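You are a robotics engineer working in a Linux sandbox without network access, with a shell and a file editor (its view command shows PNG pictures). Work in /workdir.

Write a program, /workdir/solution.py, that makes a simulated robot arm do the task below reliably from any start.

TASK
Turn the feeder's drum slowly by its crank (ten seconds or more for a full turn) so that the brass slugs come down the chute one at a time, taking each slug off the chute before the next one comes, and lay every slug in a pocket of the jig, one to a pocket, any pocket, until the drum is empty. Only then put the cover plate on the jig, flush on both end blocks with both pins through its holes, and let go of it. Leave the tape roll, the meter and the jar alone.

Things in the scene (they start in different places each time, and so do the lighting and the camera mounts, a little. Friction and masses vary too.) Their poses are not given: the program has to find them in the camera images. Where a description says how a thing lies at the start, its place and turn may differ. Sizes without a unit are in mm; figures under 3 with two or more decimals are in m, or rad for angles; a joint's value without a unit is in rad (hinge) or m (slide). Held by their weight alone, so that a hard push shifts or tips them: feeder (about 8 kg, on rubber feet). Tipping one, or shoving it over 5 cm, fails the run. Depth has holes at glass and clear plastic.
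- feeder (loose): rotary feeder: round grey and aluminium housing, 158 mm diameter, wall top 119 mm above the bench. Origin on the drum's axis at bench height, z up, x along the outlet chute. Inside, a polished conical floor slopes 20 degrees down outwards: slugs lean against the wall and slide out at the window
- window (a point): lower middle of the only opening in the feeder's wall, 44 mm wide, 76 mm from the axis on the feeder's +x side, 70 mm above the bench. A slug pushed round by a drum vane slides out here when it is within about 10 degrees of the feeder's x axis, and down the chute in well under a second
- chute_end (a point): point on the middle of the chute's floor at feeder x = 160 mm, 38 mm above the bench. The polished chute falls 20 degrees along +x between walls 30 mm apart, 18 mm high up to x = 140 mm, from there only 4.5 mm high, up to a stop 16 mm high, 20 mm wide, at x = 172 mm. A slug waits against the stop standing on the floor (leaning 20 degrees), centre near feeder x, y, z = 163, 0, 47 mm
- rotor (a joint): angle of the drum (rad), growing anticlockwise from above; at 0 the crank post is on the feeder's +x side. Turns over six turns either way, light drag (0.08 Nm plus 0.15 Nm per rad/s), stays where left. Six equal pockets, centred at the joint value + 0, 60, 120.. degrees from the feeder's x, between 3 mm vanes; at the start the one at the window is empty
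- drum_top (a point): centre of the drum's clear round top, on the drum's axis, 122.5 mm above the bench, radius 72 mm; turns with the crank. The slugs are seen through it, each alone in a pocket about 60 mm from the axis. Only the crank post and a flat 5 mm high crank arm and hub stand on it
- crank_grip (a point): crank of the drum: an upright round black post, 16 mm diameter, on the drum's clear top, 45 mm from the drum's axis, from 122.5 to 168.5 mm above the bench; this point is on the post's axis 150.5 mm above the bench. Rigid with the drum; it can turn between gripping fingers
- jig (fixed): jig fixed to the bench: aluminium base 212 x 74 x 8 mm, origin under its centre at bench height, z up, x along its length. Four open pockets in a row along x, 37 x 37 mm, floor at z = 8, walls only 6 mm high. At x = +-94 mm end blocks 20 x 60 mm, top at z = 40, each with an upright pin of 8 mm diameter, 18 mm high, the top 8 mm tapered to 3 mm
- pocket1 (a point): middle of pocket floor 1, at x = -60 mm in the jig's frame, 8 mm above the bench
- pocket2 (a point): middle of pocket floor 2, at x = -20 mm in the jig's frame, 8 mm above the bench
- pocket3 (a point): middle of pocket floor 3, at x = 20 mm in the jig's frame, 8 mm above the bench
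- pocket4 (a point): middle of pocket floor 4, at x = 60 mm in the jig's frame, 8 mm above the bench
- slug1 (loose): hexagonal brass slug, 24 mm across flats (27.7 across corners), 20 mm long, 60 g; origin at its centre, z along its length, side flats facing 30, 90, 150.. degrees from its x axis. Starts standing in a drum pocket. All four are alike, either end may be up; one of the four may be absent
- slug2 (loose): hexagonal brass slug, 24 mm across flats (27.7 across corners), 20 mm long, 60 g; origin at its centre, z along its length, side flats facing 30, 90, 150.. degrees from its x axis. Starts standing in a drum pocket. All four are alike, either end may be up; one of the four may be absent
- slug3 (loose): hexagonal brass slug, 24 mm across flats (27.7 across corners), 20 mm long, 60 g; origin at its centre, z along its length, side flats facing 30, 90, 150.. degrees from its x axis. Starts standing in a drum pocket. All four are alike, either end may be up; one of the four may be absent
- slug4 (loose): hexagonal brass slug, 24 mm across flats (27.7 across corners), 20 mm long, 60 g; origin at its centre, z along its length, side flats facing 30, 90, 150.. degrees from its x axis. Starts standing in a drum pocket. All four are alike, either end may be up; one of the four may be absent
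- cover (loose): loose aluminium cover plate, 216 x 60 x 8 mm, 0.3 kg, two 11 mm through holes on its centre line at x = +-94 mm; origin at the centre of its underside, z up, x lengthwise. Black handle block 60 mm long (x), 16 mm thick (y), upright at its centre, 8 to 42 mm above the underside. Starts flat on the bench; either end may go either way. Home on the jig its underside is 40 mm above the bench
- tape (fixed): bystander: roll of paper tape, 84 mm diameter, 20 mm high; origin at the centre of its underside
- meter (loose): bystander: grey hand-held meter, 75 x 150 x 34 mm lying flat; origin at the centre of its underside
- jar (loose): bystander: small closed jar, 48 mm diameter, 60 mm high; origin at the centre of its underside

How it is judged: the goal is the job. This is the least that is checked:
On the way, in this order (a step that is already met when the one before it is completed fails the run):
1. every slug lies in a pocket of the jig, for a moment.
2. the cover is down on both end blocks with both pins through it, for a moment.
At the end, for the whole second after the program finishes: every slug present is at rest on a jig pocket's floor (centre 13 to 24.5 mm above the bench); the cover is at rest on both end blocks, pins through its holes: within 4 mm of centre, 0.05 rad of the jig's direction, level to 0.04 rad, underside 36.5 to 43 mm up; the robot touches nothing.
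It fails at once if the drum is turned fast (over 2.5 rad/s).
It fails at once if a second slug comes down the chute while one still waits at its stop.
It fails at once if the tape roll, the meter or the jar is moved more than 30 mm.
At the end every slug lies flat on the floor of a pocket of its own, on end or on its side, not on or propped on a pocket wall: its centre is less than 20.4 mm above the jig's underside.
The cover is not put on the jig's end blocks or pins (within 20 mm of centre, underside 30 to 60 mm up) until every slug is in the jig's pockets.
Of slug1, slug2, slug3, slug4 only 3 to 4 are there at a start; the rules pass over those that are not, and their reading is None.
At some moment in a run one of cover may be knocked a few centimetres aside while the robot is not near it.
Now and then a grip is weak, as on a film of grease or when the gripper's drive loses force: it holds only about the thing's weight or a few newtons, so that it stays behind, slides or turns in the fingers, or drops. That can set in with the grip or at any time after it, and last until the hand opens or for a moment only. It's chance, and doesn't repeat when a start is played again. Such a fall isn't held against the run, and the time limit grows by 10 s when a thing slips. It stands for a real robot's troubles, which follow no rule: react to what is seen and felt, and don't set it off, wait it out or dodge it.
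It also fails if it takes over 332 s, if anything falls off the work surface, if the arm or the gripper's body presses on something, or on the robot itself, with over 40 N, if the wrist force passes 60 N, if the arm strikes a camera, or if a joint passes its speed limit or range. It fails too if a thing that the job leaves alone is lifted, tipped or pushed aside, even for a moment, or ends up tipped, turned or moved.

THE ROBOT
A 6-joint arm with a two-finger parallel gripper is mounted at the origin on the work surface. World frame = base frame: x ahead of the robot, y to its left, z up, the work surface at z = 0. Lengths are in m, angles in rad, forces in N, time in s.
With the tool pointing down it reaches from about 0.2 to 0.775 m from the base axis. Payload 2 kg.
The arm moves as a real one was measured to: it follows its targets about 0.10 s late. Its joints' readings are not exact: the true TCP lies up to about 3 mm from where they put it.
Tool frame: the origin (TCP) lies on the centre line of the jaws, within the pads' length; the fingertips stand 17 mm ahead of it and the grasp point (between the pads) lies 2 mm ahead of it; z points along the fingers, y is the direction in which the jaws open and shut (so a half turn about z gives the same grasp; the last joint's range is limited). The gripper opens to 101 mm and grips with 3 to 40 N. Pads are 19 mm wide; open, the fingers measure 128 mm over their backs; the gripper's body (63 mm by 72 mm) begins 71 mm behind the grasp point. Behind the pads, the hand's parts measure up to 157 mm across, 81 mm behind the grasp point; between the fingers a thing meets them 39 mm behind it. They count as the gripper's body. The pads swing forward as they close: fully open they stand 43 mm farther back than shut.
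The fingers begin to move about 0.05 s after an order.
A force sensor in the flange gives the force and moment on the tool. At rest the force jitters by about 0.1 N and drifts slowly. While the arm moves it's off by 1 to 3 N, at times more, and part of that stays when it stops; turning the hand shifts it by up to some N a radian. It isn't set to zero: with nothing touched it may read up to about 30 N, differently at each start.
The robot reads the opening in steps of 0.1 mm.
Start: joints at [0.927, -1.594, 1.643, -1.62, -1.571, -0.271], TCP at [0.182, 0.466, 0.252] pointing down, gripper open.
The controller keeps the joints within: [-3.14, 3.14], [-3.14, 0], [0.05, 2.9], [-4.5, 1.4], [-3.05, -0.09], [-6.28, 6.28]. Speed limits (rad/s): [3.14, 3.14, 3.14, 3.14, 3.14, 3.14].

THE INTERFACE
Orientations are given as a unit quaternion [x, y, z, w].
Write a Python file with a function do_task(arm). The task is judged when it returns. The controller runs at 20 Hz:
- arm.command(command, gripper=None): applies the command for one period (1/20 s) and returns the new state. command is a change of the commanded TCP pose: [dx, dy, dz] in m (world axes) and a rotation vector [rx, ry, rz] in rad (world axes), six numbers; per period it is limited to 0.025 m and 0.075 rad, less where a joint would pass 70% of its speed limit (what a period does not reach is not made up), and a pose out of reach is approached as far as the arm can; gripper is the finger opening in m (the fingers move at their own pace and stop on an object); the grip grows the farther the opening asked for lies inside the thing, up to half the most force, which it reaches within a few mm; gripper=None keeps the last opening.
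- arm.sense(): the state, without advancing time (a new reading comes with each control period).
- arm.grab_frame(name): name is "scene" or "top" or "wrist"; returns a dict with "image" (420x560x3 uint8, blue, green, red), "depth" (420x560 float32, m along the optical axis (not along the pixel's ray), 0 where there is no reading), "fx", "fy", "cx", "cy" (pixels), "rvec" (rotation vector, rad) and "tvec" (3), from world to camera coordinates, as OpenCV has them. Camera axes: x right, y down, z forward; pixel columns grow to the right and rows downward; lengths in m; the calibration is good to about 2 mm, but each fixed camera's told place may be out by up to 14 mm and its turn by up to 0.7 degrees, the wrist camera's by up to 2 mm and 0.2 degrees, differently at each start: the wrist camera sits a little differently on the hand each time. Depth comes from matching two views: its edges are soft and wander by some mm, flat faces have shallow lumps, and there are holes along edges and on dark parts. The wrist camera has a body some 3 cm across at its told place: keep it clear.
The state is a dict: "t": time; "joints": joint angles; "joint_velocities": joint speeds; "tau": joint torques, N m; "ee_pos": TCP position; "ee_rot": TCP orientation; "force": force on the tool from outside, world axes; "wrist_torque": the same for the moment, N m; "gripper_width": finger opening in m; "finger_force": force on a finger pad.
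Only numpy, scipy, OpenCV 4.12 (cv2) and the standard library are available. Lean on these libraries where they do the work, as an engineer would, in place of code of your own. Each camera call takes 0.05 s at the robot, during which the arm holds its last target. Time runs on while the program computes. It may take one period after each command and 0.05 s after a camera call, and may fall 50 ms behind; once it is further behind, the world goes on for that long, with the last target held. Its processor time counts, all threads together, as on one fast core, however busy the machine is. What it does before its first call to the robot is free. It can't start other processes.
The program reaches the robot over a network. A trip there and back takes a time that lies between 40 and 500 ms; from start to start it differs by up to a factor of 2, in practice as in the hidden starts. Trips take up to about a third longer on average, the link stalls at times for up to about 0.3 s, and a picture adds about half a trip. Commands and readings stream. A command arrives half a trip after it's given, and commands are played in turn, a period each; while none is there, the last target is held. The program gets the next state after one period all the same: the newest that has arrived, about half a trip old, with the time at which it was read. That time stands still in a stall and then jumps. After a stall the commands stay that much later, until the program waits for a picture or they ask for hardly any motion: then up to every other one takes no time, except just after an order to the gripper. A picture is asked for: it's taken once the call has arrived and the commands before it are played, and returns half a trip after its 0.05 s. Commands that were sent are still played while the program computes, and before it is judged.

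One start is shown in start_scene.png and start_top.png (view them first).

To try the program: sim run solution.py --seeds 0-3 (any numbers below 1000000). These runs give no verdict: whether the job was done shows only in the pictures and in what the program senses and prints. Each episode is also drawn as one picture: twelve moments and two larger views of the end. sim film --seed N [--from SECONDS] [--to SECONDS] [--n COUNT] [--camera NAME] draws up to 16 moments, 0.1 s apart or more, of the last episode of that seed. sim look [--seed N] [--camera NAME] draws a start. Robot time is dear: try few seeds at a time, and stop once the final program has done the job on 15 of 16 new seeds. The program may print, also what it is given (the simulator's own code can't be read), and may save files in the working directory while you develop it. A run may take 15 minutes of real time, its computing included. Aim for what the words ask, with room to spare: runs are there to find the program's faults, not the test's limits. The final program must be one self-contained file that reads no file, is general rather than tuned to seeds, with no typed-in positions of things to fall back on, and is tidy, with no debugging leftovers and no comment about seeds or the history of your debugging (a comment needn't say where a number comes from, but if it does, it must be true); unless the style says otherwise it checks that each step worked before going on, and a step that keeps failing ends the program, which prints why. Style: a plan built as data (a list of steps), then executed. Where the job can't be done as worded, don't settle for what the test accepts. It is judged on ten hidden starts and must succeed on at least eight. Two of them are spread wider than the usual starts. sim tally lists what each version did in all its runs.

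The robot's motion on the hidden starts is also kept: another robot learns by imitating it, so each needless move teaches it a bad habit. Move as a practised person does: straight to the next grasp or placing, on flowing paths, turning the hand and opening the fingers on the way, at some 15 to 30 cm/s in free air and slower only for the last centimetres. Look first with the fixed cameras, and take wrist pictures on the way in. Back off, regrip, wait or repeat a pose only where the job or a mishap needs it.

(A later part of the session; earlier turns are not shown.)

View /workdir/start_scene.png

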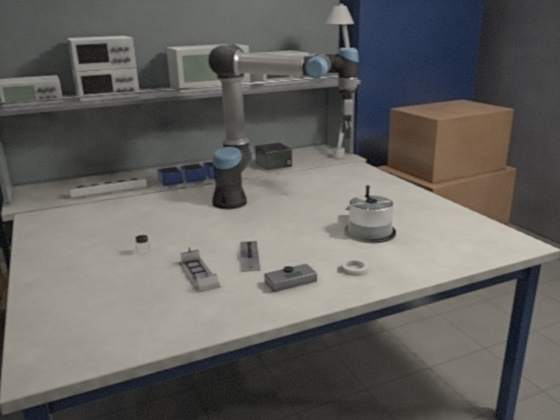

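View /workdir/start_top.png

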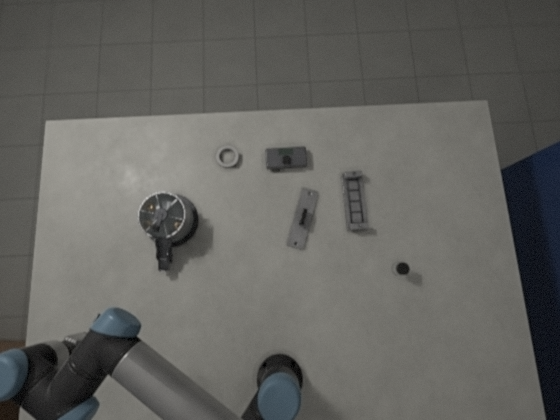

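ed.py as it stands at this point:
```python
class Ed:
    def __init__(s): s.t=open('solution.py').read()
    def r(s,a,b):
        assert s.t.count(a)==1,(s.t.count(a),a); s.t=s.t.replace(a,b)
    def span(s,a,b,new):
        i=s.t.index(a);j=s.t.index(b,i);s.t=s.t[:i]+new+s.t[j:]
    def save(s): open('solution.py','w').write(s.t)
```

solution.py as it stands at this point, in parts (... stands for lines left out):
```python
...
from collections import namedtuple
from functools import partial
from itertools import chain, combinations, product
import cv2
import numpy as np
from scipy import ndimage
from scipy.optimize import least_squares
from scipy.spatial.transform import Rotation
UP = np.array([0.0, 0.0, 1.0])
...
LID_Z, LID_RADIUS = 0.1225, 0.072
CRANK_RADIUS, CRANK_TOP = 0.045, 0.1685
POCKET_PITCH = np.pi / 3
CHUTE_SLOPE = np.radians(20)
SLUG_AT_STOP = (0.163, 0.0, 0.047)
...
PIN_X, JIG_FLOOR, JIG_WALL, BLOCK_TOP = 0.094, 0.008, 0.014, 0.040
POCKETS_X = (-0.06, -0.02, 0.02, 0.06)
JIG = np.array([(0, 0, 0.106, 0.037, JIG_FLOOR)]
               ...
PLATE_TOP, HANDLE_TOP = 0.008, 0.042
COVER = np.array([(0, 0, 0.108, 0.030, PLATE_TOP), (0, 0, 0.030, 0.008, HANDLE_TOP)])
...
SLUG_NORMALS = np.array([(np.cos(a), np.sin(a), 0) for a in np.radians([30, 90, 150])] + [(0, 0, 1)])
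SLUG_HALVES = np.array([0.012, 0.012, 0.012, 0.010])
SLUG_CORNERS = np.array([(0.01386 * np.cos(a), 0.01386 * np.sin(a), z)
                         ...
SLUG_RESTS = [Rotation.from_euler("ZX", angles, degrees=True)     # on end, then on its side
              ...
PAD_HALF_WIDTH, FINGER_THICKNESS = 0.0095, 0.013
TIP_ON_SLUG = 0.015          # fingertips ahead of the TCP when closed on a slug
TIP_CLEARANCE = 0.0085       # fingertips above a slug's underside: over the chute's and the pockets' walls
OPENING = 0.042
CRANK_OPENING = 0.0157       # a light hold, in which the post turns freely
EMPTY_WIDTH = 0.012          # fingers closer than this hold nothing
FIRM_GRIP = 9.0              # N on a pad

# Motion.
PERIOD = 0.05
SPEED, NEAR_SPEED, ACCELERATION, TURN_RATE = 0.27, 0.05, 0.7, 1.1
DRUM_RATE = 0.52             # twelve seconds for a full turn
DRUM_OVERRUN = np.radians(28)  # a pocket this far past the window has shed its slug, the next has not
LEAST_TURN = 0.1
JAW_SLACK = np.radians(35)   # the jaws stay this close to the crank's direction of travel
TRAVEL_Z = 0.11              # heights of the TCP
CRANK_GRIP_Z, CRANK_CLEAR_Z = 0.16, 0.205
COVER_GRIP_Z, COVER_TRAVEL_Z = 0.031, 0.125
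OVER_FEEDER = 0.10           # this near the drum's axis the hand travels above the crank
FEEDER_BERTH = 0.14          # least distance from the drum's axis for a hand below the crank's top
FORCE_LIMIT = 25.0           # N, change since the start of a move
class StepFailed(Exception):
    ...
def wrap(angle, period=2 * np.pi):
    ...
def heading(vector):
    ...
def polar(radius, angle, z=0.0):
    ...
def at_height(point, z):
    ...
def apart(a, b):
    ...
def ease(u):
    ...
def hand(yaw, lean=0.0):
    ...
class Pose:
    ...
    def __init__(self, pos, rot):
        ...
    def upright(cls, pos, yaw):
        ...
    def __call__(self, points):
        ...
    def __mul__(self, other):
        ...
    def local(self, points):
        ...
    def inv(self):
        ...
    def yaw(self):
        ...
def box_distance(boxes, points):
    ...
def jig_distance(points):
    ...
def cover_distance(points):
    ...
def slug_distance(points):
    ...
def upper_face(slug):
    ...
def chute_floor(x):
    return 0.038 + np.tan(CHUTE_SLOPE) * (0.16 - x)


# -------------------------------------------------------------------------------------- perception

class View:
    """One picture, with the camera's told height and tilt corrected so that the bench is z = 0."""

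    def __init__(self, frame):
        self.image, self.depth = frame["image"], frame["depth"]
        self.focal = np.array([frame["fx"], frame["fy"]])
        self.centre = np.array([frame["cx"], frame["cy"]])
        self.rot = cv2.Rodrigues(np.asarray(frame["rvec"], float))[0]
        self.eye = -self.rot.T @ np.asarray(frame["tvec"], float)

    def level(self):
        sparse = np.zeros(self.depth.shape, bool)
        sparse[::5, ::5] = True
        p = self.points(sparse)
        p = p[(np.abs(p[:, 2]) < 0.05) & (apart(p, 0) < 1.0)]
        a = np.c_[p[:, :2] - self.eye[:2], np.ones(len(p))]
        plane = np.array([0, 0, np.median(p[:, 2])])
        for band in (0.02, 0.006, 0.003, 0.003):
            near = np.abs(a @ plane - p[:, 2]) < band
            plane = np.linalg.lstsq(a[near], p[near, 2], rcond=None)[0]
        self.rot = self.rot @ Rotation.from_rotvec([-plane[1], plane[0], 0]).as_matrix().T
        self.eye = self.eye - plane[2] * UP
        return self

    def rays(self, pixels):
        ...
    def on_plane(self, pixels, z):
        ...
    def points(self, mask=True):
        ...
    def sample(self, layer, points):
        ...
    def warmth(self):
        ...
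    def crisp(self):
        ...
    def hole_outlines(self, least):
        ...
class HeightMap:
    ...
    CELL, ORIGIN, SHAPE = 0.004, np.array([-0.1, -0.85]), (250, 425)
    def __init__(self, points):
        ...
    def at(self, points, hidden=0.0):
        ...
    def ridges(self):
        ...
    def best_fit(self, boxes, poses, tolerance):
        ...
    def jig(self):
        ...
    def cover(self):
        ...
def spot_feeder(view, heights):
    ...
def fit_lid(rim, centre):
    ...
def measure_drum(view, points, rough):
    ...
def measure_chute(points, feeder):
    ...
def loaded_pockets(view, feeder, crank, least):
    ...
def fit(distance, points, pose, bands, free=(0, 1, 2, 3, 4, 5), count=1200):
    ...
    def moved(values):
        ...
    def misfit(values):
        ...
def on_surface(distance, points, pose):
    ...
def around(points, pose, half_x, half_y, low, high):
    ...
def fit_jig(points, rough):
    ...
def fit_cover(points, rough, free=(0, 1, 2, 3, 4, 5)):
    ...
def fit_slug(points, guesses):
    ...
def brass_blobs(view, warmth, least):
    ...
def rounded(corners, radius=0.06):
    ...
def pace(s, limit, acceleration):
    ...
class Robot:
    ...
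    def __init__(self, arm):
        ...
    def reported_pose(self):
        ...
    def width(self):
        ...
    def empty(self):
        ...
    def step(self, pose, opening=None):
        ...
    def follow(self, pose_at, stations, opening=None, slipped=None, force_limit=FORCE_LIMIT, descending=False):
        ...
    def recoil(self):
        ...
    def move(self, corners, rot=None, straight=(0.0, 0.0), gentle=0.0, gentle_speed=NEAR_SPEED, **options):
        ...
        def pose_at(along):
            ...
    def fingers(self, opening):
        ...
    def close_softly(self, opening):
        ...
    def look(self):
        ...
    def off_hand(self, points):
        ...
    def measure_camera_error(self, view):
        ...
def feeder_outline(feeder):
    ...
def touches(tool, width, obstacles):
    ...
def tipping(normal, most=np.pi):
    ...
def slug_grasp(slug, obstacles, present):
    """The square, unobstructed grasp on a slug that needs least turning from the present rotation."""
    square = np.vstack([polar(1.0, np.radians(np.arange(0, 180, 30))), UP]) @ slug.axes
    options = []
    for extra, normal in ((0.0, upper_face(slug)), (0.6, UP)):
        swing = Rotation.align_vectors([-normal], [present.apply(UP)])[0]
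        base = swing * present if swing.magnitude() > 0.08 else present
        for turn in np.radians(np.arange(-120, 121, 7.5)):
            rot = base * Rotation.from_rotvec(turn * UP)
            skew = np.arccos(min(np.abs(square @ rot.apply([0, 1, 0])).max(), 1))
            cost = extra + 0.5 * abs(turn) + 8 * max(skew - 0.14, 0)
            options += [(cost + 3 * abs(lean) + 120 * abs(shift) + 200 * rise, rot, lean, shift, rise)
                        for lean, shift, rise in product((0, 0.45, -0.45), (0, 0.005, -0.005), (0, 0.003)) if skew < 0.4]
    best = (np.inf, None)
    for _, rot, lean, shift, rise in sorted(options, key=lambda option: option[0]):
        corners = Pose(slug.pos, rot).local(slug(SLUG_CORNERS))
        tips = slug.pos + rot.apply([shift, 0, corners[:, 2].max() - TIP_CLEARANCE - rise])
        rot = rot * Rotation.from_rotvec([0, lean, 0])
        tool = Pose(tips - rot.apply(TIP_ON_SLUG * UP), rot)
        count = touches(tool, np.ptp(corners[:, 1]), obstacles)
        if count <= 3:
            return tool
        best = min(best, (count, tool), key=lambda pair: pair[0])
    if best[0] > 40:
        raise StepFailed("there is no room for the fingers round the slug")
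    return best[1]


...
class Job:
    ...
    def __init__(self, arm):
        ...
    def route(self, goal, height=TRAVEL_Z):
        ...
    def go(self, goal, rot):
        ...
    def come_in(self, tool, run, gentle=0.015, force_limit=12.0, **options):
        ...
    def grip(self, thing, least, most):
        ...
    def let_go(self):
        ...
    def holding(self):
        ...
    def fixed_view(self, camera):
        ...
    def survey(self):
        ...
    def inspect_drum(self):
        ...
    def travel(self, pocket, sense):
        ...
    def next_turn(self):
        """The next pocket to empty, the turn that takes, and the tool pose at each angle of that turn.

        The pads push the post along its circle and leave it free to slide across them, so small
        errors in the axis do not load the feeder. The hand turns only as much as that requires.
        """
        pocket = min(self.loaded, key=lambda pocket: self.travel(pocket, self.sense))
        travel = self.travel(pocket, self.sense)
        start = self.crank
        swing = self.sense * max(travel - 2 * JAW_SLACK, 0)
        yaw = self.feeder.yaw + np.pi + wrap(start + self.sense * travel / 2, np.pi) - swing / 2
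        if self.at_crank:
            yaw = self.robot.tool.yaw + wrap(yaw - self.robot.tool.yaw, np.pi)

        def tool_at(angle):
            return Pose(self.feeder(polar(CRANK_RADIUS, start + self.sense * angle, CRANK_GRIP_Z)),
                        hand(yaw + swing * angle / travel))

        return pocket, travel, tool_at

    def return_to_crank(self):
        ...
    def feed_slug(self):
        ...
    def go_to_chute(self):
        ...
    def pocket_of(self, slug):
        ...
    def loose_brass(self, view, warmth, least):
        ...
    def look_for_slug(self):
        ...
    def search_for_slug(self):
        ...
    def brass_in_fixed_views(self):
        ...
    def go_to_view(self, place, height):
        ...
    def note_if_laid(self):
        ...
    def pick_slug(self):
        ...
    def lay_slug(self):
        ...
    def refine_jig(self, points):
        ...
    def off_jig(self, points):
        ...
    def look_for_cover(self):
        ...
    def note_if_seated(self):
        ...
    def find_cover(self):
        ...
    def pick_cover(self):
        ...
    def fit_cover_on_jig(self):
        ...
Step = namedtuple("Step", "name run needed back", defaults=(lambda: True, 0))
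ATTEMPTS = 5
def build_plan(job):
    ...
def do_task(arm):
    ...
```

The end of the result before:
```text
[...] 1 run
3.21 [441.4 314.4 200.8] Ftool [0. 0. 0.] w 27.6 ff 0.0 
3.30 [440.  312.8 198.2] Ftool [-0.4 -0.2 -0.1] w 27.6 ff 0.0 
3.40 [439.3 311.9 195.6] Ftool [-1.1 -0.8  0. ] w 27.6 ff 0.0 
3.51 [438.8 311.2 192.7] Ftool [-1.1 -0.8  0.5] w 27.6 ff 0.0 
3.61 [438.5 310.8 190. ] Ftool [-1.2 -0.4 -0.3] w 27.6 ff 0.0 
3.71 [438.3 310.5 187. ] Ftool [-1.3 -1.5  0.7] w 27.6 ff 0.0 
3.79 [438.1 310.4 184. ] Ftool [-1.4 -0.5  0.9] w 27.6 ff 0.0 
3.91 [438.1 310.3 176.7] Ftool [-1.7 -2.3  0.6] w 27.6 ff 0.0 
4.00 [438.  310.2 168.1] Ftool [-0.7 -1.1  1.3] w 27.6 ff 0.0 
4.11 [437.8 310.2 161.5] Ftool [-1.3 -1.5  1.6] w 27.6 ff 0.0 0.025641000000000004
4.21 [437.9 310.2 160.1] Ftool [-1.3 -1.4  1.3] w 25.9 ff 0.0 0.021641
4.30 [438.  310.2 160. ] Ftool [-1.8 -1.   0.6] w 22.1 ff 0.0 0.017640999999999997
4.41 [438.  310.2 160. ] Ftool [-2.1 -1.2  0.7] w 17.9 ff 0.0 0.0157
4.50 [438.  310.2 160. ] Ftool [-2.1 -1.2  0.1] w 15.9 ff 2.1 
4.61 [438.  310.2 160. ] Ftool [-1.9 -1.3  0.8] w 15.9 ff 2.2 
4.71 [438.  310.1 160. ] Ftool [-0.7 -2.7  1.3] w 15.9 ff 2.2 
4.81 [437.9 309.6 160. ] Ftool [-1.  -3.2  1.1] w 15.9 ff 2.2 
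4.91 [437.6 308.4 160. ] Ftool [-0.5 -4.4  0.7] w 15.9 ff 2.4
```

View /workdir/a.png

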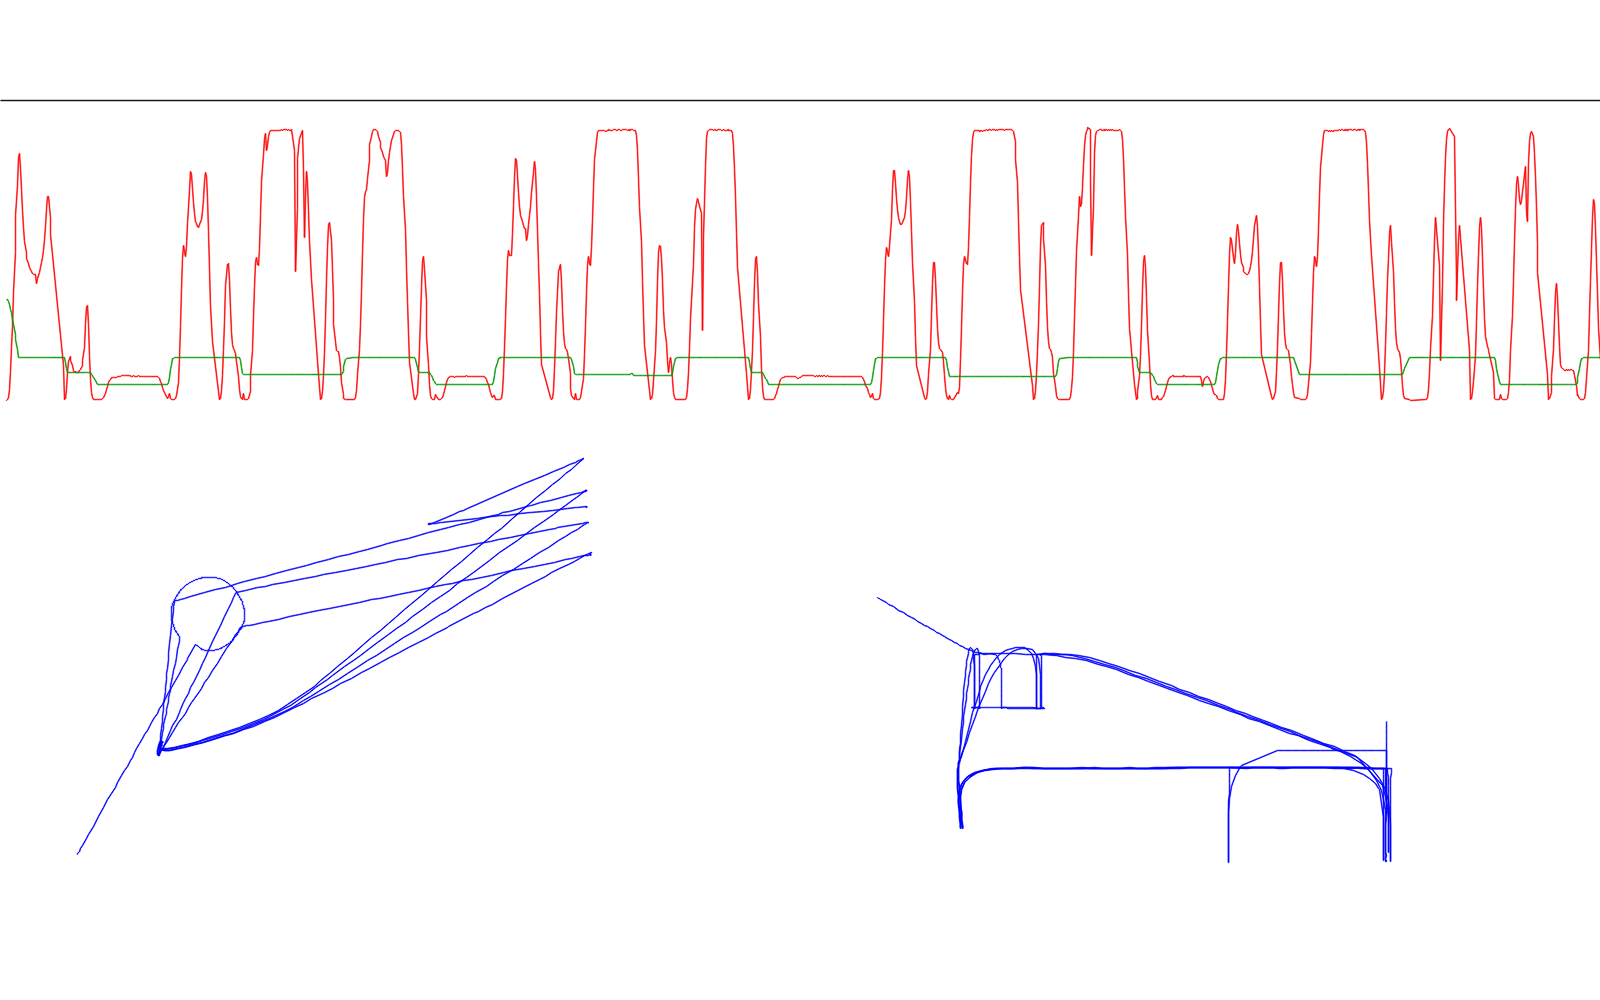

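```bash
cd /workdir; python3 - <<'E'
from ed import *
e=Ed()
e.span('        swing = self.sense * max(travel - 2','\n        def tool_at','''        lead = min(travel / 2, JAW_SLACK)   # how far the hand starts turned ahead of the crank
        yaw = self.feeder.yaw + np.pi + wrap(start + self.sense * travel / 2, np.pi) - self.sense * (travel / 2 - lead)
        if self.at_crank:
            present = self.sense * wrap(self.robot.tool.yaw - self.feeder.yaw - start, np.pi)
            lead = np.clip(present, -JAW_SLACK, JAW_SLACK)
            yaw = self.robot.tool.yaw + self.sense * (lead - present)
        swing = self.sense * max(travel - lead - JAW_SLACK, 0)
''')
e.span('def ease(','def hand(','''def ease(u, ramp=0.2):
    """From 0 to 1 at an even rate, with a gentle start and end."""
    u = np.clip(u, 0, 1)
    return (u - ramp / 2 + (np.maximum(ramp - u, 0) ** 2 - np.maximum(u - 1 + ramp, 0) ** 2) / (2 * ramp)) / (1 - ramp)


''')
e.r('0.27, 0.05, 0.7, 1.1','0.27, 0.05, 0.7, 1.2')
e.r('''        for turn in np.radians(np.arange(-120, 121, 7.5)):
''','''        for turn in turns:
''')
e.r('''    options = []
''','''    turns = np.radians(np.arange(-120, 121, 7.5))
    turns = turns[np.abs(heading(present.apply([1, 0, 0])) - turns) < 2.4]   # keeps the wrist from winding up
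    options = []
''')
e.r('''    """One picture, with the camera's told height and tilt corrected so that the bench is z = 0."""''','''    """One picture and the camera that took it."""''')
e.r('''    def level(self):
''','''    def level(self):
        """Correct the camera's told height and tilt so that the bench comes out at z = 0."""
''')
e.save()
E
cp solution.py dbg_solution.txt; sed -i '/# DBG/d' solution.py; awk 'length>120{print FILENAME":"NR": "length}' solution.py; wc -l solution.py; cat -n solution.py | sed -n '215,900p'
```

```text
solution.py:289: 122
solution.py:423: 122
solution.py:599: 121
solution.py:771: 125
solution.py:800: 128
solution.py:917: 129
solution.py:1005: 128
1048 solution.py
   215	        """Mask of the pixels that are not on a soft edge of the depth."""
   216	        return cv2.morphologyEx(self.depth, cv2.MORPH_GRADIENT, np.ones((3, 3), np.uint8)) < 0.006
   217	
   218	    def hole_outlines(self, least):
   219	        """Outlines of the holes in the depth, laid on the plane of the drum's lid."""
   220	        holes = cv2.morphologyEx((self.depth == 0).astype(np.uint8), cv2.MORPH_OPEN, np.ones((least, least), np.uint8))
   221	        return [self.on_plane(outline[:, 0], LID_Z)
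   222	                for outline in cv2.findContours(holes, cv2.RETR_EXTERNAL, cv2.CHAIN_APPROX_NONE)[0]]
   223	
   224	
   225	class HeightMap:
   226	    """Heights over the bench in front of the robot, for finding things roughly."""
   227	
   228	    CELL, ORIGIN, SHAPE = 0.004, np.array([-0.1, -0.85]), (250, 425)
   229	
   230	    def __init__(self, points):
   231	        p = points[(points[:, 2] > -0.03) & (points[:, 2] < 0.2)]
   232	        cells = np.round((p[:, :2] - self.ORIGIN) / self.CELL).astype(int)
   233	        inside = np.all((cells >= 0) & (cells < self.SHAPE), axis=1)
   234	        index = np.ravel_multi_index(cells[inside].T, self.SHAPE)
   235	        count = np.bincount(index, minlength=np.prod(self.SHAPE)).reshape(self.SHAPE)
   236	        total = np.bincount(index, p[inside, 2], np.prod(self.SHAPE)).reshape(self.SHAPE)
   237	        gap, nearest = ndimage.distance_transform_edt(count == 0, return_indices=True)
   238	        self.seen = gap < 1.5
   239	        self.z = np.where(self.seen, (total / np.maximum(count, 1))[tuple(nearest)], 0)
   240	
   241	    def at(self, points, hidden=0.0):
   242	        cells = (points[..., :2] - self.ORIGIN) / self.CELL
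   243	        return ndimage.map_coordinates(np.where(self.seen, self.z, hidden), np.moveaxis(cells, -1, 0), order=1)
   244	
   245	    def ridges(self):
   246	        """Top centre and direction of everything about the size of an end block or the handle."""
   247	        labels, _ = ndimage.label(ndimage.white_tophat(self.z, 9) > 0.017)
   248	        for cells in ndimage.value_indices(labels, ignore_value=0).values():
   249	            if 25 < len(cells[0]) < 200:
   250	                xy = self.ORIGIN + np.transpose(cells) * self.CELL
   251	                axis = np.linalg.eigh(np.cov(xy.T))[1][:, 1]
   252	                yield np.r_[xy.mean(axis=0), np.median(self.z[cells])], heading(axis)
   253	
   254	    def best_fit(self, boxes, poses, tolerance):
   255	        """The pose at which the heights bear out these boxes best, or None if they do at none."""
   256	        grid = np.mgrid[-0.116:0.117:0.004, -0.044:0.045:0.004, 0:1].reshape(3, -1).T
   257	        for x, y, half_x, half_y, top in boxes:
   258	            grid[(np.abs(grid[:, 0] - x) < half_x) & (np.abs(grid[:, 1] - y) < half_y), 2] = top
   259	        if not poses:
   260	            return None
   261	        seen = np.minimum(self.at(np.array([pose(grid) for pose in poses])), 0.04)
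   262	        misfit = np.sum((seen - grid[:, 2]) ** 2, axis=1) / np.sum(grid[:, 2] ** 2)
   263	        return poses[np.argmin(misfit)] if misfit.min() < tolerance else None
   264	
   265	    def jig(self):
   266	        poses = [Pose.upright(at_height((a + b) / 2, 0), wrap(heading(a - b), np.pi))
   267	                 for (a, _), (b, _) in combinations(self.ridges(), 2) if abs(apart(a, b) - 2 * PIN_X) < 0.02]
   268	        return self.best_fit(JIG, poses, 0.5)
   269	
   270	    def cover(self):
   271	        poses = [Pose.upright(at_height(top, 0), yaw + turn)
   272	                 for top, yaw in self.ridges() for turn in np.linspace(-0.3, 0.3, 13)]
   273	        return self.best_fit(COVER, poses, 0.35)
   274	
   275	
   276	def spot_feeder(view, heights):
   277	    """Rough feeder pose: the clear lid is a round hole in the depth, and the chute sticks out from it."""
   278	    yaws = np.radians(np.arange(360))
   279	    chute = np.mgrid[0.11:0.171:0.005, -0.02:0.021:0.005, 0:1].reshape(3, -1).T
   280	    best_score, best = 0.015, None
   281	    for outline in view.hole_outlines(3):
   282	        flat = outline[:, :2].astype(np.float32)
   283	        centre, radius = cv2.minEnclosingCircle(flat)
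   284	        if abs(radius - LID_RADIUS) > 0.025 or cv2.contourArea(cv2.convexHull(flat)) < 2 * radius ** 2:
   285	            continue
   286	        centre = np.r_[fit_lid(outline, centre)[0], 0]
   287	        # Where the arm hides the bench, the chute is as likely as not: count half its height.
   288	        seen = heights.at(np.array([Pose.upright(centre, yaw)(chute) for yaw in yaws]), hidden=0.022)
   289	        score = ndimage.gaussian_filter1d(np.mean(0.05 - np.abs(seen - chute_floor(chute[:, 0])), axis=1), 2, mode="wrap")
   290	        if score.max() > best_score:
   291	            best_score, best = score.max(), Pose.upright(centre, yaws[np.argmax(score)])
   292	    return best
   293	
   294	
   295	def fit_lid(rim, centre):
   296	    """Centre of the lid's circle among these outline points, and how many of them lie on it."""
   297	    for scale in (0.01, 0.001):
   298	        result = least_squares(lambda c: apart(rim, np.r_[c, 0]) - LID_RADIUS, centre, loss="cauchy", f_scale=scale)
   299	        centre = result.x
   300	    return centre, np.sum(np.abs(result.fun) < 0.002)
   301	
   302	
   303	def measure_drum(view, points, rough):
   304	    """The drum's axis and the crank's direction in the world, from a wrist picture."""
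   305	    rim = np.vstack(view.hole_outlines(5) + [np.empty((0, 3))])
   306	    rim = rim[apart(rim, rough) < LID_RADIUS + 0.04]
   307	    centre, support = fit_lid(rim, rough[:2]) if len(rim) else (None, 0)
   308	    if support < 120:
   309	        raise StepFailed("the wrist camera does not see the drum's lid")
   310	    p = points - np.r_[centre, 0]
   311	    crank = p[(p[:, 2] > LID_Z + 0.002) & (p[:, 2] < CRANK_TOP + 0.004) & (np.abs(apart(p, 0) - 0.043) < 0.015)]
   312	    if len(crank) < 60:
   313	        raise StepFailed("the wrist camera does not see the crank")
   314	    top = crank[crank[:, 2] > CRANK_TOP - 0.003]
   315	    return np.r_[centre, 0], heading(np.mean(top if len(top) > 120 else crank, axis=0))
   316	
   317	
   318	def measure_chute(points, feeder):
   319	    """The chute's direction in the world, from the spread of its points round the drum's axis."""
   320	    p = feeder.local(points)
   321	    radius, angle = apart(p, 0), heading(p.T)
   322	    angle = angle[(radius > 0.11) & (radius < 0.168) & (np.abs(angle) < 0.8)
   323	                  & (np.abs(p[:, 2] - chute_floor(radius) - 0.008) < 0.012)]
   324	    if len(angle) < 200:
   325	        return feeder.yaw
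   326	    middle = max(np.linspace(-0.6, 0.6, 49), key=lambda a: np.sum(np.abs(angle - a) < 0.15))
   327	    return feeder.yaw + np.mean(np.percentile(angle[np.abs(angle - middle) < 0.28], [4, 96]))
   328	
   329	
   330	def loaded_pockets(view, feeder, crank, least):
   331	    """The drum's pockets, counted anticlockwise from the crank, in which brass shows."""
   332	    radius, angle = np.mgrid[0.046:0.072:0.002, -0.42:0.43:0.03].reshape(2, -1)
   333	    sectors = feeder(polar(radius, angle + crank + POCKET_PITCH * np.arange(6)[:, None], 0.092))
   334	    warmth = view.sample(view.warmth(), sectors)
   335	    score = np.percentile(warmth, 88, axis=1) - np.percentile(warmth, 30)
   336	    return set(np.flatnonzero(score > least).tolist())
   337	
   338	
   339	def fit(distance, points, pose, bands, free=(0, 1, 2, 3, 4, 5), count=1200):
   340	    """Shift and turn a shape onto the points near it, within each of the narrowing bands in turn.
   341	
   342	    `free` picks from the shape's own motions: along its x, y, z, then about them.
   343	    """
   344	    def moved(values):
   345	        change = np.zeros(6)
   346	        change[list(free)] = values
   347	        return Pose(pose(change[:3] * 0.01), pose.rot * Rotation.from_rotvec(change[3:] * 0.2))
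   348	
   349	    def misfit(values):
   350	        return np.r_[distance(moved(values).local(near)) / (band / 4), 0.3 * values]
   351	
   352	    points = points[np.random.default_rng(0).permutation(len(points))[:4 * count]]
   353	    for band in bands:
   354	        near = points[np.abs(distance(pose.local(points))) < band][:count]
   355	        pose = moved(least_squares(misfit, np.zeros(len(free)), loss="cauchy", max_nfev=15, ftol=1e-4, xtol=1e-3).x)
   356	    return pose
   357	
   358	
   359	def on_surface(distance, points, pose):
   360	    return np.abs(distance(pose.local(points))) < 0.0015
   361	
   362	
   363	def around(points, pose, half_x, half_y, low, high):
   364	    p = pose.local(points)
   365	    return points[(np.abs(p[:, 0]) < half_x) & (np.abs(p[:, 1]) < half_y) & (p[:, 2] > low) & (p[:, 2] < high)]
   366	
   367	
   368	def fit_jig(points, rough):
   369	    """The jig's pose and the number of points that bear it out, or None."""
   370	    jig = fit(jig_distance, around(points, rough, 0.135, 0.06, 0.004, 0.044), rough, (0.04, 0.012, 0.005), (0, 1, 5))
   371	    support = on_surface(jig_distance, around(points, jig, 0.108, 0.039, -0.01, 0.044), jig)
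   372	    return (jig, support.sum()) if support.sum() > max(2000, 0.55 * len(support)) else None
   373	
   374	
   375	def fit_cover(points, rough, free=(0, 1, 2, 3, 4, 5)):
   376	    """The cover's pose, or None. Height and tilt come first, so that what lies below can be left out."""
   377	    points = points[points[:, 2] > 0.004]
   378	    cover = fit(lambda p: p[:, 2] - PLATE_TOP, around(points, rough, 0.1, 0.024, -0.04, 0.06), rough,
   379	                (0.05, 0.015, 0.005), [motion for motion in free if motion in (2, 3, 4)], count=600)
   380	    cover = fit(cover_distance, around(points, cover, 0.125, 0.045, 0.003, 0.046), cover,
   381	                (0.03, 0.012, 0.006), free, count=4000)
   382	    support = on_surface(cover_distance, around(points, cover, 0.108, 0.03, -0.01, 0.05), cover)
   383	    handle = around(points, cover, 0.03, 0.008, HANDLE_TOP - 0.003, HANDLE_TOP + 0.003)
   384	    return cover if support.sum() > max(4000, 0.8 * len(support)) and len(handle) > 100 else None
   385	
   386	
   387	def fit_slug(points, guesses):
   388	    """The slug pose that the points bear out best, trying the guesses in turn; None if none fits."""
   389	    points = points[np.linalg.norm(points - guesses[0].pos, axis=1) < 0.026]
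   390	    if len(points) < 150:
   391	        return None
   392	    best_share, best = 0.6, None
   393	    for guess in guesses:
   394	        slug = fit(slug_distance, points, guess, (0.01, 0.003), count=400)
   395	        share = on_surface(slug_distance, points, slug).mean()
   396	        if share > best_share:
   397	            best_share, best = share, slug
   398	        if share > 0.85:
   399	            break
   400	    return best
   401	
   402	
   403	def brass_blobs(view, warmth, least):
   404	    """Point clouds of the brass things in a picture that cover at least so many pixels."""
   405	    brass = cv2.morphologyEx((view.warmth() > warmth).astype(np.uint8), cv2.MORPH_OPEN, np.ones((2, 2), np.uint8))
   406	    brass = cv2.morphologyEx(brass, cv2.MORPH_CLOSE, np.ones((3, 3), np.uint8))
   407	    blobs = []
   408	    for outline in cv2.findContours(brass, cv2.RETR_EXTERNAL, cv2.CHAIN_APPROX_SIMPLE)[0]:
   409	        if cv2.contourArea(outline) >= least / 2:
   410	            points = view.points(cv2.fillPoly(np.zeros_like(brass), [outline], 1) > 0)
   411	            if len(points) >= least:
   412	                blobs.append(points)
   413	    return blobs
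   414	
   415	
   416	# ------------------------------------------------------------------------------------------ motion
   417	
   418	def rounded(corners, radius=0.06):
   419	    """Evenly spaced points on a path along the corners, the inner ones cut by smooth curves."""
   420	    points = [corners[0]]
   421	    u = np.linspace(0, 1, 40)[:, None]
   422	    for before, corner, after in zip(corners, corners[1:], corners[2:]):
   423	        a, b = (corner + (p - corner) * min(0.5, radius / max(np.linalg.norm(p - corner), 1e-6)) for p in (before, after))
   424	        points.extend((1 - u) ** 2 * a + 2 * u * (1 - u) * corner + u ** 2 * b)
   425	    points = np.array(points + [corners[-1]])
   426	    along = np.r_[0, np.cumsum(np.linalg.norm(np.diff(points, axis=0), axis=1) + 1e-7)]
   427	    s = np.linspace(0, along[-1], 200)
   428	    return s, np.column_stack([np.interp(s, along, axis) for axis in points.T])
   429	
   430	
   431	def pace(s, limit, acceleration):
   432	    """How far along a path to be in each period, from rest to rest within the limits."""
   433	    step = s[1] - s[0]
   434	    squared = np.r_[0, np.broadcast_to(limit, s.shape)[1:-1] ** 2, 0]
   435	    speed = np.sqrt(np.min(squared + 2 * acceleration * np.abs(s - s[:, None]), axis=1))
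   436	    times = np.r_[0, np.cumsum(2 * step / (speed[1:] + speed[:-1]))]
   437	    along = np.interp(np.arange(-PERIOD, times[-1] + 3 * PERIOD, PERIOD), times, s)
   438	    return np.convolve(along, [0.25, 0.5, 0.25], "valid")
   439	
   440	
   441	class Robot:
   442	    """Keeps track of the commanded tool pose and moves it along smooth, guarded paths."""
   443	
   444	    def __init__(self, arm):
   445	        self.arm = arm
   446	        self.state = arm.sense()
   447	        self.tool = self.reported_pose()
   448	        self.camera_error = None
   449	
   450	    def reported_pose(self):
   451	        return Pose(self.state["ee_pos"], Rotation.from_quat(self.state["ee_rot"]))
   452	
   453	    @property
   454	    def width(self):
   455	        return self.state["gripper_width"]
   456	
   457	    def empty(self):
   458	        return self.state["finger_force"] < 0.2 or self.width < EMPTY_WIDTH
   459	
   460	    def step(self, pose, opening=None):
   461	        change = np.r_[pose.pos - self.tool.pos, (pose.rot * self.tool.rot.inv()).as_rotvec()]
   462	        self.state = self.arm.command(change, gripper=opening)
   463	        self.tool = pose
   464	
   465	    def follow(self, pose_at, stations, opening=None, slipped=None, force_limit=FORCE_LIMIT, descending=False):
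   466	        """Play a path. Back off if the hand is resisted, and stop as soon as `slipped()` holds."""
   467	        unloaded = np.array(self.state["force"])
   468	        for i, station in enumerate(stations):
   469	            self.step(pose_at(station), opening if i == 0 else None)
   470	            resisted = np.linalg.norm(self.state["force"] - unloaded) > force_limit
   471	            if not (resisted or (slipped and slipped())):
   472	                continue
   473	            if descending:
   474	                self.recoil()
< truncated lines 269-424 >
...     # that slug's pose and the points round it, if known
   631	        self.laid = {}                   # jig pocket -> pose of the slug in it
   632	        self.held = None                 # pose in the tool frame of the thing in the fingers
   633	        self.covered = False
   634	
   635	    # Getting about.
   636	
   637	    def route(self, goal, height=TRAVEL_Z):
   638	        """Corners of a path that draws the fingers out and goes to the goal, over or round the feeder."""
   639	        tool, axis = self.robot.tool, self.feeder.pos
   640	        leaving, arriving = apart(tool.pos, axis) < OVER_FEEDER, apart(goal, axis) < OVER_FEEDER
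   641	        rise = (CRANK_CLEAR_Z + 0.01 if leaving else height) - tool.pos[2]
   642	        corners = [tool([0, 0, rise / tool.axes[2, 2]])] if rise > 0.012 and apart(tool.pos, goal) > 0.015 else []
   643	        start = corners[0] if corners else tool.pos
   644	        line = np.linspace(start, goal, 101)
   645	        radius = apart(line, axis)
   646	        if leaving != arriving:
   647	            corners.append(at_height(line[radius < OVER_FEEDER][-1 if leaving else 0], CRANK_CLEAR_Z))
   648	        elif not leaving and radius.min() < min(FEEDER_BERTH, radius[0] - 0.005, radius[-1] - 0.005):
   649	            nearest = line[np.argmin(radius)]
   650	            corners.append(axis + polar(FEEDER_BERTH + 0.015, heading(nearest - axis), nearest[2]))
   651	        return corners + [goal]
   652	
   653	    def go(self, goal, rot):
   654	        """Take the empty hand to a viewpoint."""
   655	        corners = self.route(goal)
   656	        self.robot.move(corners, rot, straight=(0.035 if len(corners) > 1 else 0, 0), opening=OPENING)
   657	
   658	    def come_in(self, tool, run, gentle=0.015, force_limit=12.0, **options):
   659	        """Go to a nearby tool pose, the last `run` metres of the way along the fingers."""
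   660	        gap = -tool.local(self.robot.tool.pos)[2]
   661	        self.robot.move([tool([0, 0, -max(run, 0.8 * gap)]), tool.pos], tool.rot, straight=(0, run),
   662	                        gentle=gentle, force_limit=force_limit, descending=True, **options)
   663	
   664	    def grip(self, thing, least, most):
   665	        """Close on the thing at this pose; check that the opening is its size and that the grip is firm."""
   666	        for _ in range(3):
   667	            width = self.robot.fingers(0.004)
   668	            force = self.robot.state["finger_force"]
   669	            if least < width < most and force > FIRM_GRIP:
   670	                self.held = self.robot.tool.inv() * thing
   671	                return
   672	            self.let_go()
   673	            if not least < width < most:
   674	                raise StepFailed(f"the fingers closed to {width * 1000:.0f} mm")
   675	            print(f"the grip was weak ({force:.1f} N)")
   676	        raise StepFailed("the grip stays weak")
   677	
   678	    def let_go(self):
   679	        self.robot.fingers(OPENING)
   680	        self.held = None
   681	
   682	    def holding(self):
   683	        return self.held is not None and not self.robot.empty()
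   684	
   685	    def fixed_view(self, camera):
   686	        view = View(self.arm.grab_frame(camera)).level()
   687	        if camera == "top":
   688	            view.eye = view.eye + self.rough_error
   689	        return view
   690	
   691	    # Looking round.
   692	
   693	    def survey(self):
   694	        view = self.fixed_view("top")
   695	        heights = HeightMap(view.points())
   696	        self.feeder = self.feeder or spot_feeder(view, heights)
   697	        self.jig = self.jig or heights.jig()
   698	        self.cover = self.cover or heights.cover()   # looked for again when its turn comes
   699	        if not (self.feeder and self.jig):
   700	            raise StepFailed(f"the top camera does not show the {'jig' if self.feeder else 'feeder'}")
   701	
   702	    def inspect_drum(self):
   703	        rough = self.feeder
   704	        self.go(rough([CRANK_RADIUS, 0, CRANK_CLEAR_Z]), hand(rough.yaw + np.pi))
   705	        view, points = self.robot.look()
   706	        axis, crank = measure_drum(view, points, rough.pos)
   707	        self.rough_error = self.rough_error + axis - rough.pos
   708	        self.feeder = Pose.upright(axis, measure_chute(points, Pose.upright(axis, rough.yaw)))
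   709	        self.crank = wrap(crank - self.feeder.yaw)
   710	        self.loaded = loaded_pockets(view, self.feeder, self.crank, 0.04)
   711	        if len(self.loaded) not in (3, 4):
   712	            raise StepFailed(f"{len(self.loaded)} slugs show in the drum")
   713	        self.sense = min((1, -1), key=lambda sense: max(self.travel(pocket, sense) for pocket in self.loaded))
   714	        self.at_crank = True
   715	
   716	    # Cranking.
   717	
   718	    def travel(self, pocket, sense):
   719	        """How far the drum has to turn for this pocket to shed its slug."""
   720	        angle = DRUM_OVERRUN - sense * (self.crank + pocket * POCKET_PITCH)
   721	        return max((angle + 0.3) % (2 * np.pi) - 0.3, LEAST_TURN)
   722	
   723	    def next_turn(self):
   724	        """The next pocket to empty, the turn that takes, and the tool pose at each angle of that turn.
   725	
   726	        The pads push the post along its circle and leave it free to slide across them, so small
   727	        errors in the axis do not load the feeder. The hand turns only as much as that requires.
   728	        """
   729	        pocket = min(self.loaded, key=lambda pocket: self.travel(pocket, self.sense))
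   730	        travel = self.travel(pocket, self.sense)
   731	        start = self.crank
   732	        lead = min(travel / 2, JAW_SLACK)   # how far the hand starts turned ahead of the crank
   733	        yaw = self.feeder.yaw + np.pi + wrap(start + self.sense * travel / 2, np.pi) - self.sense * (travel / 2 - lead)
   734	        if self.at_crank:
   735	            present = self.sense * wrap(self.robot.tool.yaw - self.feeder.yaw - start, np.pi)
   736	            lead = np.clip(present, -JAW_SLACK, JAW_SLACK)
   737	            yaw = self.robot.tool.yaw + self.sense * (lead - present)
   738	        swing = self.sense * max(travel - lead - JAW_SLACK, 0)
   739	
   740	        def tool_at(angle):
   741	            return Pose(self.feeder(polar(CRANK_RADIUS, start + self.sense * angle, CRANK_GRIP_Z)),
   742	                        hand(yaw + swing * angle / travel))
   743	
   744	        return pocket, travel, tool_at
   745	
   746	    def return_to_crank(self):
   747	        grasp = self.next_turn()[2](0)
   748	        self.go(at_height(grasp.pos, CRANK_CLEAR_Z), grasp.rot)
   749	        view, points = self.robot.look()
   750	        axis, crank = measure_drum(view, points, self.feeder.pos)
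   751	        self.feeder = Pose(axis, self.feeder.rot)
   752	        self.crank = wrap(crank - self.feeder.yaw)
   753	        showing = self.loaded | loaded_pockets(view, self.feeder, self.crank, 0.07)
   754	        if len(showing) + len(self.laid) <= len(POCKETS_X):
   755	            self.loaded = showing
   756	        self.at_crank = True
   757	
   758	    def feed_slug(self):
   759	        if not self.at_crank:
   760	            self.return_to_crank()
   761	        pocket, travel, tool_at = self.next_turn()
   762	        self.at_crank = False
   763	        grasp = tool_at(0)
   764	        if apart(grasp.pos, self.robot.tool.pos) > 0.025:
   765	            self.robot.move([at_height(grasp.pos, CRANK_CLEAR_Z)], grasp.rot)
   766	        self.come_in(grasp, 0.03, gentle=0.0, opening=CRANK_OPENING + 0.012)
   767	        self.robot.close_softly(CRANK_OPENING)
   768	        closed_by = self.robot.state["t"] + 0.8
   769	        try:
   770	            self.robot.follow(tool_at, pace(np.linspace(0, travel, 200), DRUM_RATE, 1.5),
   771	                              slipped=lambda: self.robot.state["t"] > closed_by and self.robot.width > CRANK_OPENING + 0.004)
   772	        except StepFailed as trouble:
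   773	            print(f"cranking stopped early: {trouble}")
   774	        self.crank = heading(self.feeder.local(self.robot.tool.pos))
   775	        self.let_go()
   776	        self.go_to_chute()
   777	        # A pocket that was already past the window is not cranked on: its slug is searched for instead.
   778	        if not self.look_for_slug() and travel > LEAST_TURN:
   779	            raise StepFailed("no slug came down the chute")
   780	        self.loaded.remove(pocket)
   781	        self.slug_out = True
   782	
   783	    # Finding a slug.
   784	
   785	    def go_to_chute(self):
   786	        rot = hand(self.feeder.yaw + np.pi, CHUTE_SLOPE)
   787	        self.go(self.feeder(SLUG_AT_STOP) - rot.apply(0.07 * UP), rot)
   788	
   789	    def pocket_of(self, slug):
   790	        """The jig pocket in which this slug lies flat, or None."""
   791	        corners = self.jig.local(slug(SLUG_CORNERS))
   792	        if upper_face(slug)[2] < np.cos(0.15) or abs(corners[:, 2].min() - JIG_FLOOR) > 0.003:
   793	            return None
   794	        return next((i for i, x in enumerate(POCKETS_X) if np.abs(corners[:, :2] - (x, 0)).max() < 0.0205), None)
   795	
   796	    def loose_brass(self, view, warmth, least):
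   797	        """Points of the brass in a picture that is neither in the drum nor laid in the jig, largest first."""
   798	        blobs = []
   799	        for blob in brass_blobs(view, warmth, least):
   800	            loose = (blob[:, 2] > 0.003) & (blob[:, 2] < 0.11) & (apart(blob, self.feeder.pos) > 0.082) & (apart(blob, 0) < 0.8)
   801	            if self.jig_fits:   # brass is mirrored in the jig's faces
   802	                loose &= np.abs(jig_distance(self.jig.local(blob))) > 0.002
   803	            for slug in self.laid.values():
   804	                loose &= slug_distance(slug.local(blob)) > 0.003 + 0.01 * np.linalg.norm(view.eye - slug.pos)
   805	            if loose.sum() >= least:
   806	                blobs.append(blob[loose])
   807	        return sorted(blobs, key=len, reverse=True)
   808	
   809	    def look_for_slug(self):
   810	        """Take a wrist picture and note the loose slug's pose. Returns the places where brass shows."""
   811	        view = self.robot.look()[0]
   812	        self.sighting = None
   813	        blobs = self.loose_brass(view, 0.11, 60)
   814	        for blob in blobs[:3]:
   815	            middle = np.median(blob, axis=0)
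   816	            middle += 0.009 * (middle - view.eye) / np.linalg.norm(middle - view.eye)
   817	            x, y, z = self.feeder.local(middle)
   818	            slope = CHUTE_SLOPE if 0 < x < 0.18 and abs(y) < 0.02 and z > 0.035 else 0
   819	            floor = self.feeder.rot * Rotation.from_rotvec([0, slope, 0])
   820	            slug = fit_slug(blob, [Pose(middle, floor * rot) for rot in SLUG_RESTS])
   821	            pocket = slug and self.pocket_of(slug)
   822	            if pocket in self.laid:
   823	                self.laid[pocket] = slug
   824	            elif slug:
   825	                self.sighting = slug, self.robot.off_hand(view.points(view.crisp()))
   826	                break
   827	        return [np.median(blob, axis=0) for blob in blobs]
   828	
   829	    def search_for_slug(self):
   830	        """Find a slug that got away: from here, where any camera shows brass, then along its way.
   831	
   832	        Ends with the hand above the slug, once two pictures in a row show it in the same place.
   833	        """
   834	        if self.held:
   835	            self.let_go()
   836	        sweep = list(np.linspace(self.feeder(SLUG_AT_STOP), self.jig.pos, 3))
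   837	        visited, last = [], None
   838	        hints = self.look_for_slug()
   839	        for _ in range(12):
   840	            if self.sighting:
   841	                slug = self.sighting[0]
   842	                offset = self.robot.tool.local(slug.pos)
   843	                above = apart(offset, 0) < 0.05 and offset[2] > 0.04
   844	                if above and last and np.linalg.norm(slug.pos - last.pos) < 0.004:
   845	                    return
   846	                last = slug
   847	                if not above and apart(slug.pos, self.feeder(SLUG_AT_STOP)) < 0.01:
   848	                    self.go_to_chute()
   849	                elif not above:
   850	                    self.go_to_view(slug.pos, 0.1)
   851	            else:
   852	                place = next((hint for hint in chain(hints, self.brass_in_fixed_views())
   853	                              if all(apart(hint, seen) > 0.03 for seen in visited)), None)
   854	                if place is not None:
   855	                    visited.append(place)
   856	                    self.go_to_view(place, 0.1)
   857	                elif sweep:
   858	                    sweep.sort(key=partial(apart, self.robot.tool.pos))
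   859	                    self.go_to_view(sweep.pop(0), 0.2)
   860	                else:
   861	                    break
   862	            hints = self.look_for_slug()
   863	        self.sighting = None
   864	        raise StepFailed("the slug is nowhere to be seen")
   865	
   866	    def brass_in_fixed_views(self):
   867	        for camera in ("top", "scene"):
   868	            for blob in self.loose_brass(self.fixed_view(camera), 0.06, 6):
   869	                yield np.median(blob, axis=0)
   870	
   871	    def go_to_view(self, place, height):
   872	        """Go above a place, with the hand turned so that the feeder does not hide it."""
   873	        yaw, away = self.robot.tool.yaw, heading(place - self.feeder.pos)
   874	        goal = place + height * UP
   875	        if apart(place, self.feeder.pos) < FEEDER_BERTH:
   876	            yaw = away + np.clip(wrap(yaw - away), -np.pi / 2, np.pi / 2)
   877	            goal[2] = max(goal[2], 0.15)
   878	        self.go(goal, hand(yaw))
   879	
   880	    # Moving a slug.
   881	
   882	    def note_if_laid(self):
   883	        pocket = self.sighting and self.pocket_of(self.sighting[0])
   884	        if pocket is not None:
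   885	            self.laid[pocket] = self.sighting[0]
   886	            self.slug_out, self.sighting = False, None
   887	        return not self.slug_out
   888	
   889	    def pick_slug(self):
   890	        if self.sighting is None:
   891	            self.search_for_slug()
   892	        if self.note_if_laid():
   893	            return
   894	        (slug, points), self.sighting = self.sighting, None
   895	        points = points[(apart(points, slug.pos) < 0.12) & (points[:, 2] > 0.003)][::3]
   896	        obstacles = np.vstack([points[slug_distance(slug.local(points)) > 0.004], feeder_outline(self.feeder)])
   897	        grasp = slug_grasp(slug, obstacles, self.robot.tool.rot)
   898	        self.come_in(grasp, 0.03)
   899	        self.grip(slug, 0.017, 0.032)
   900
```

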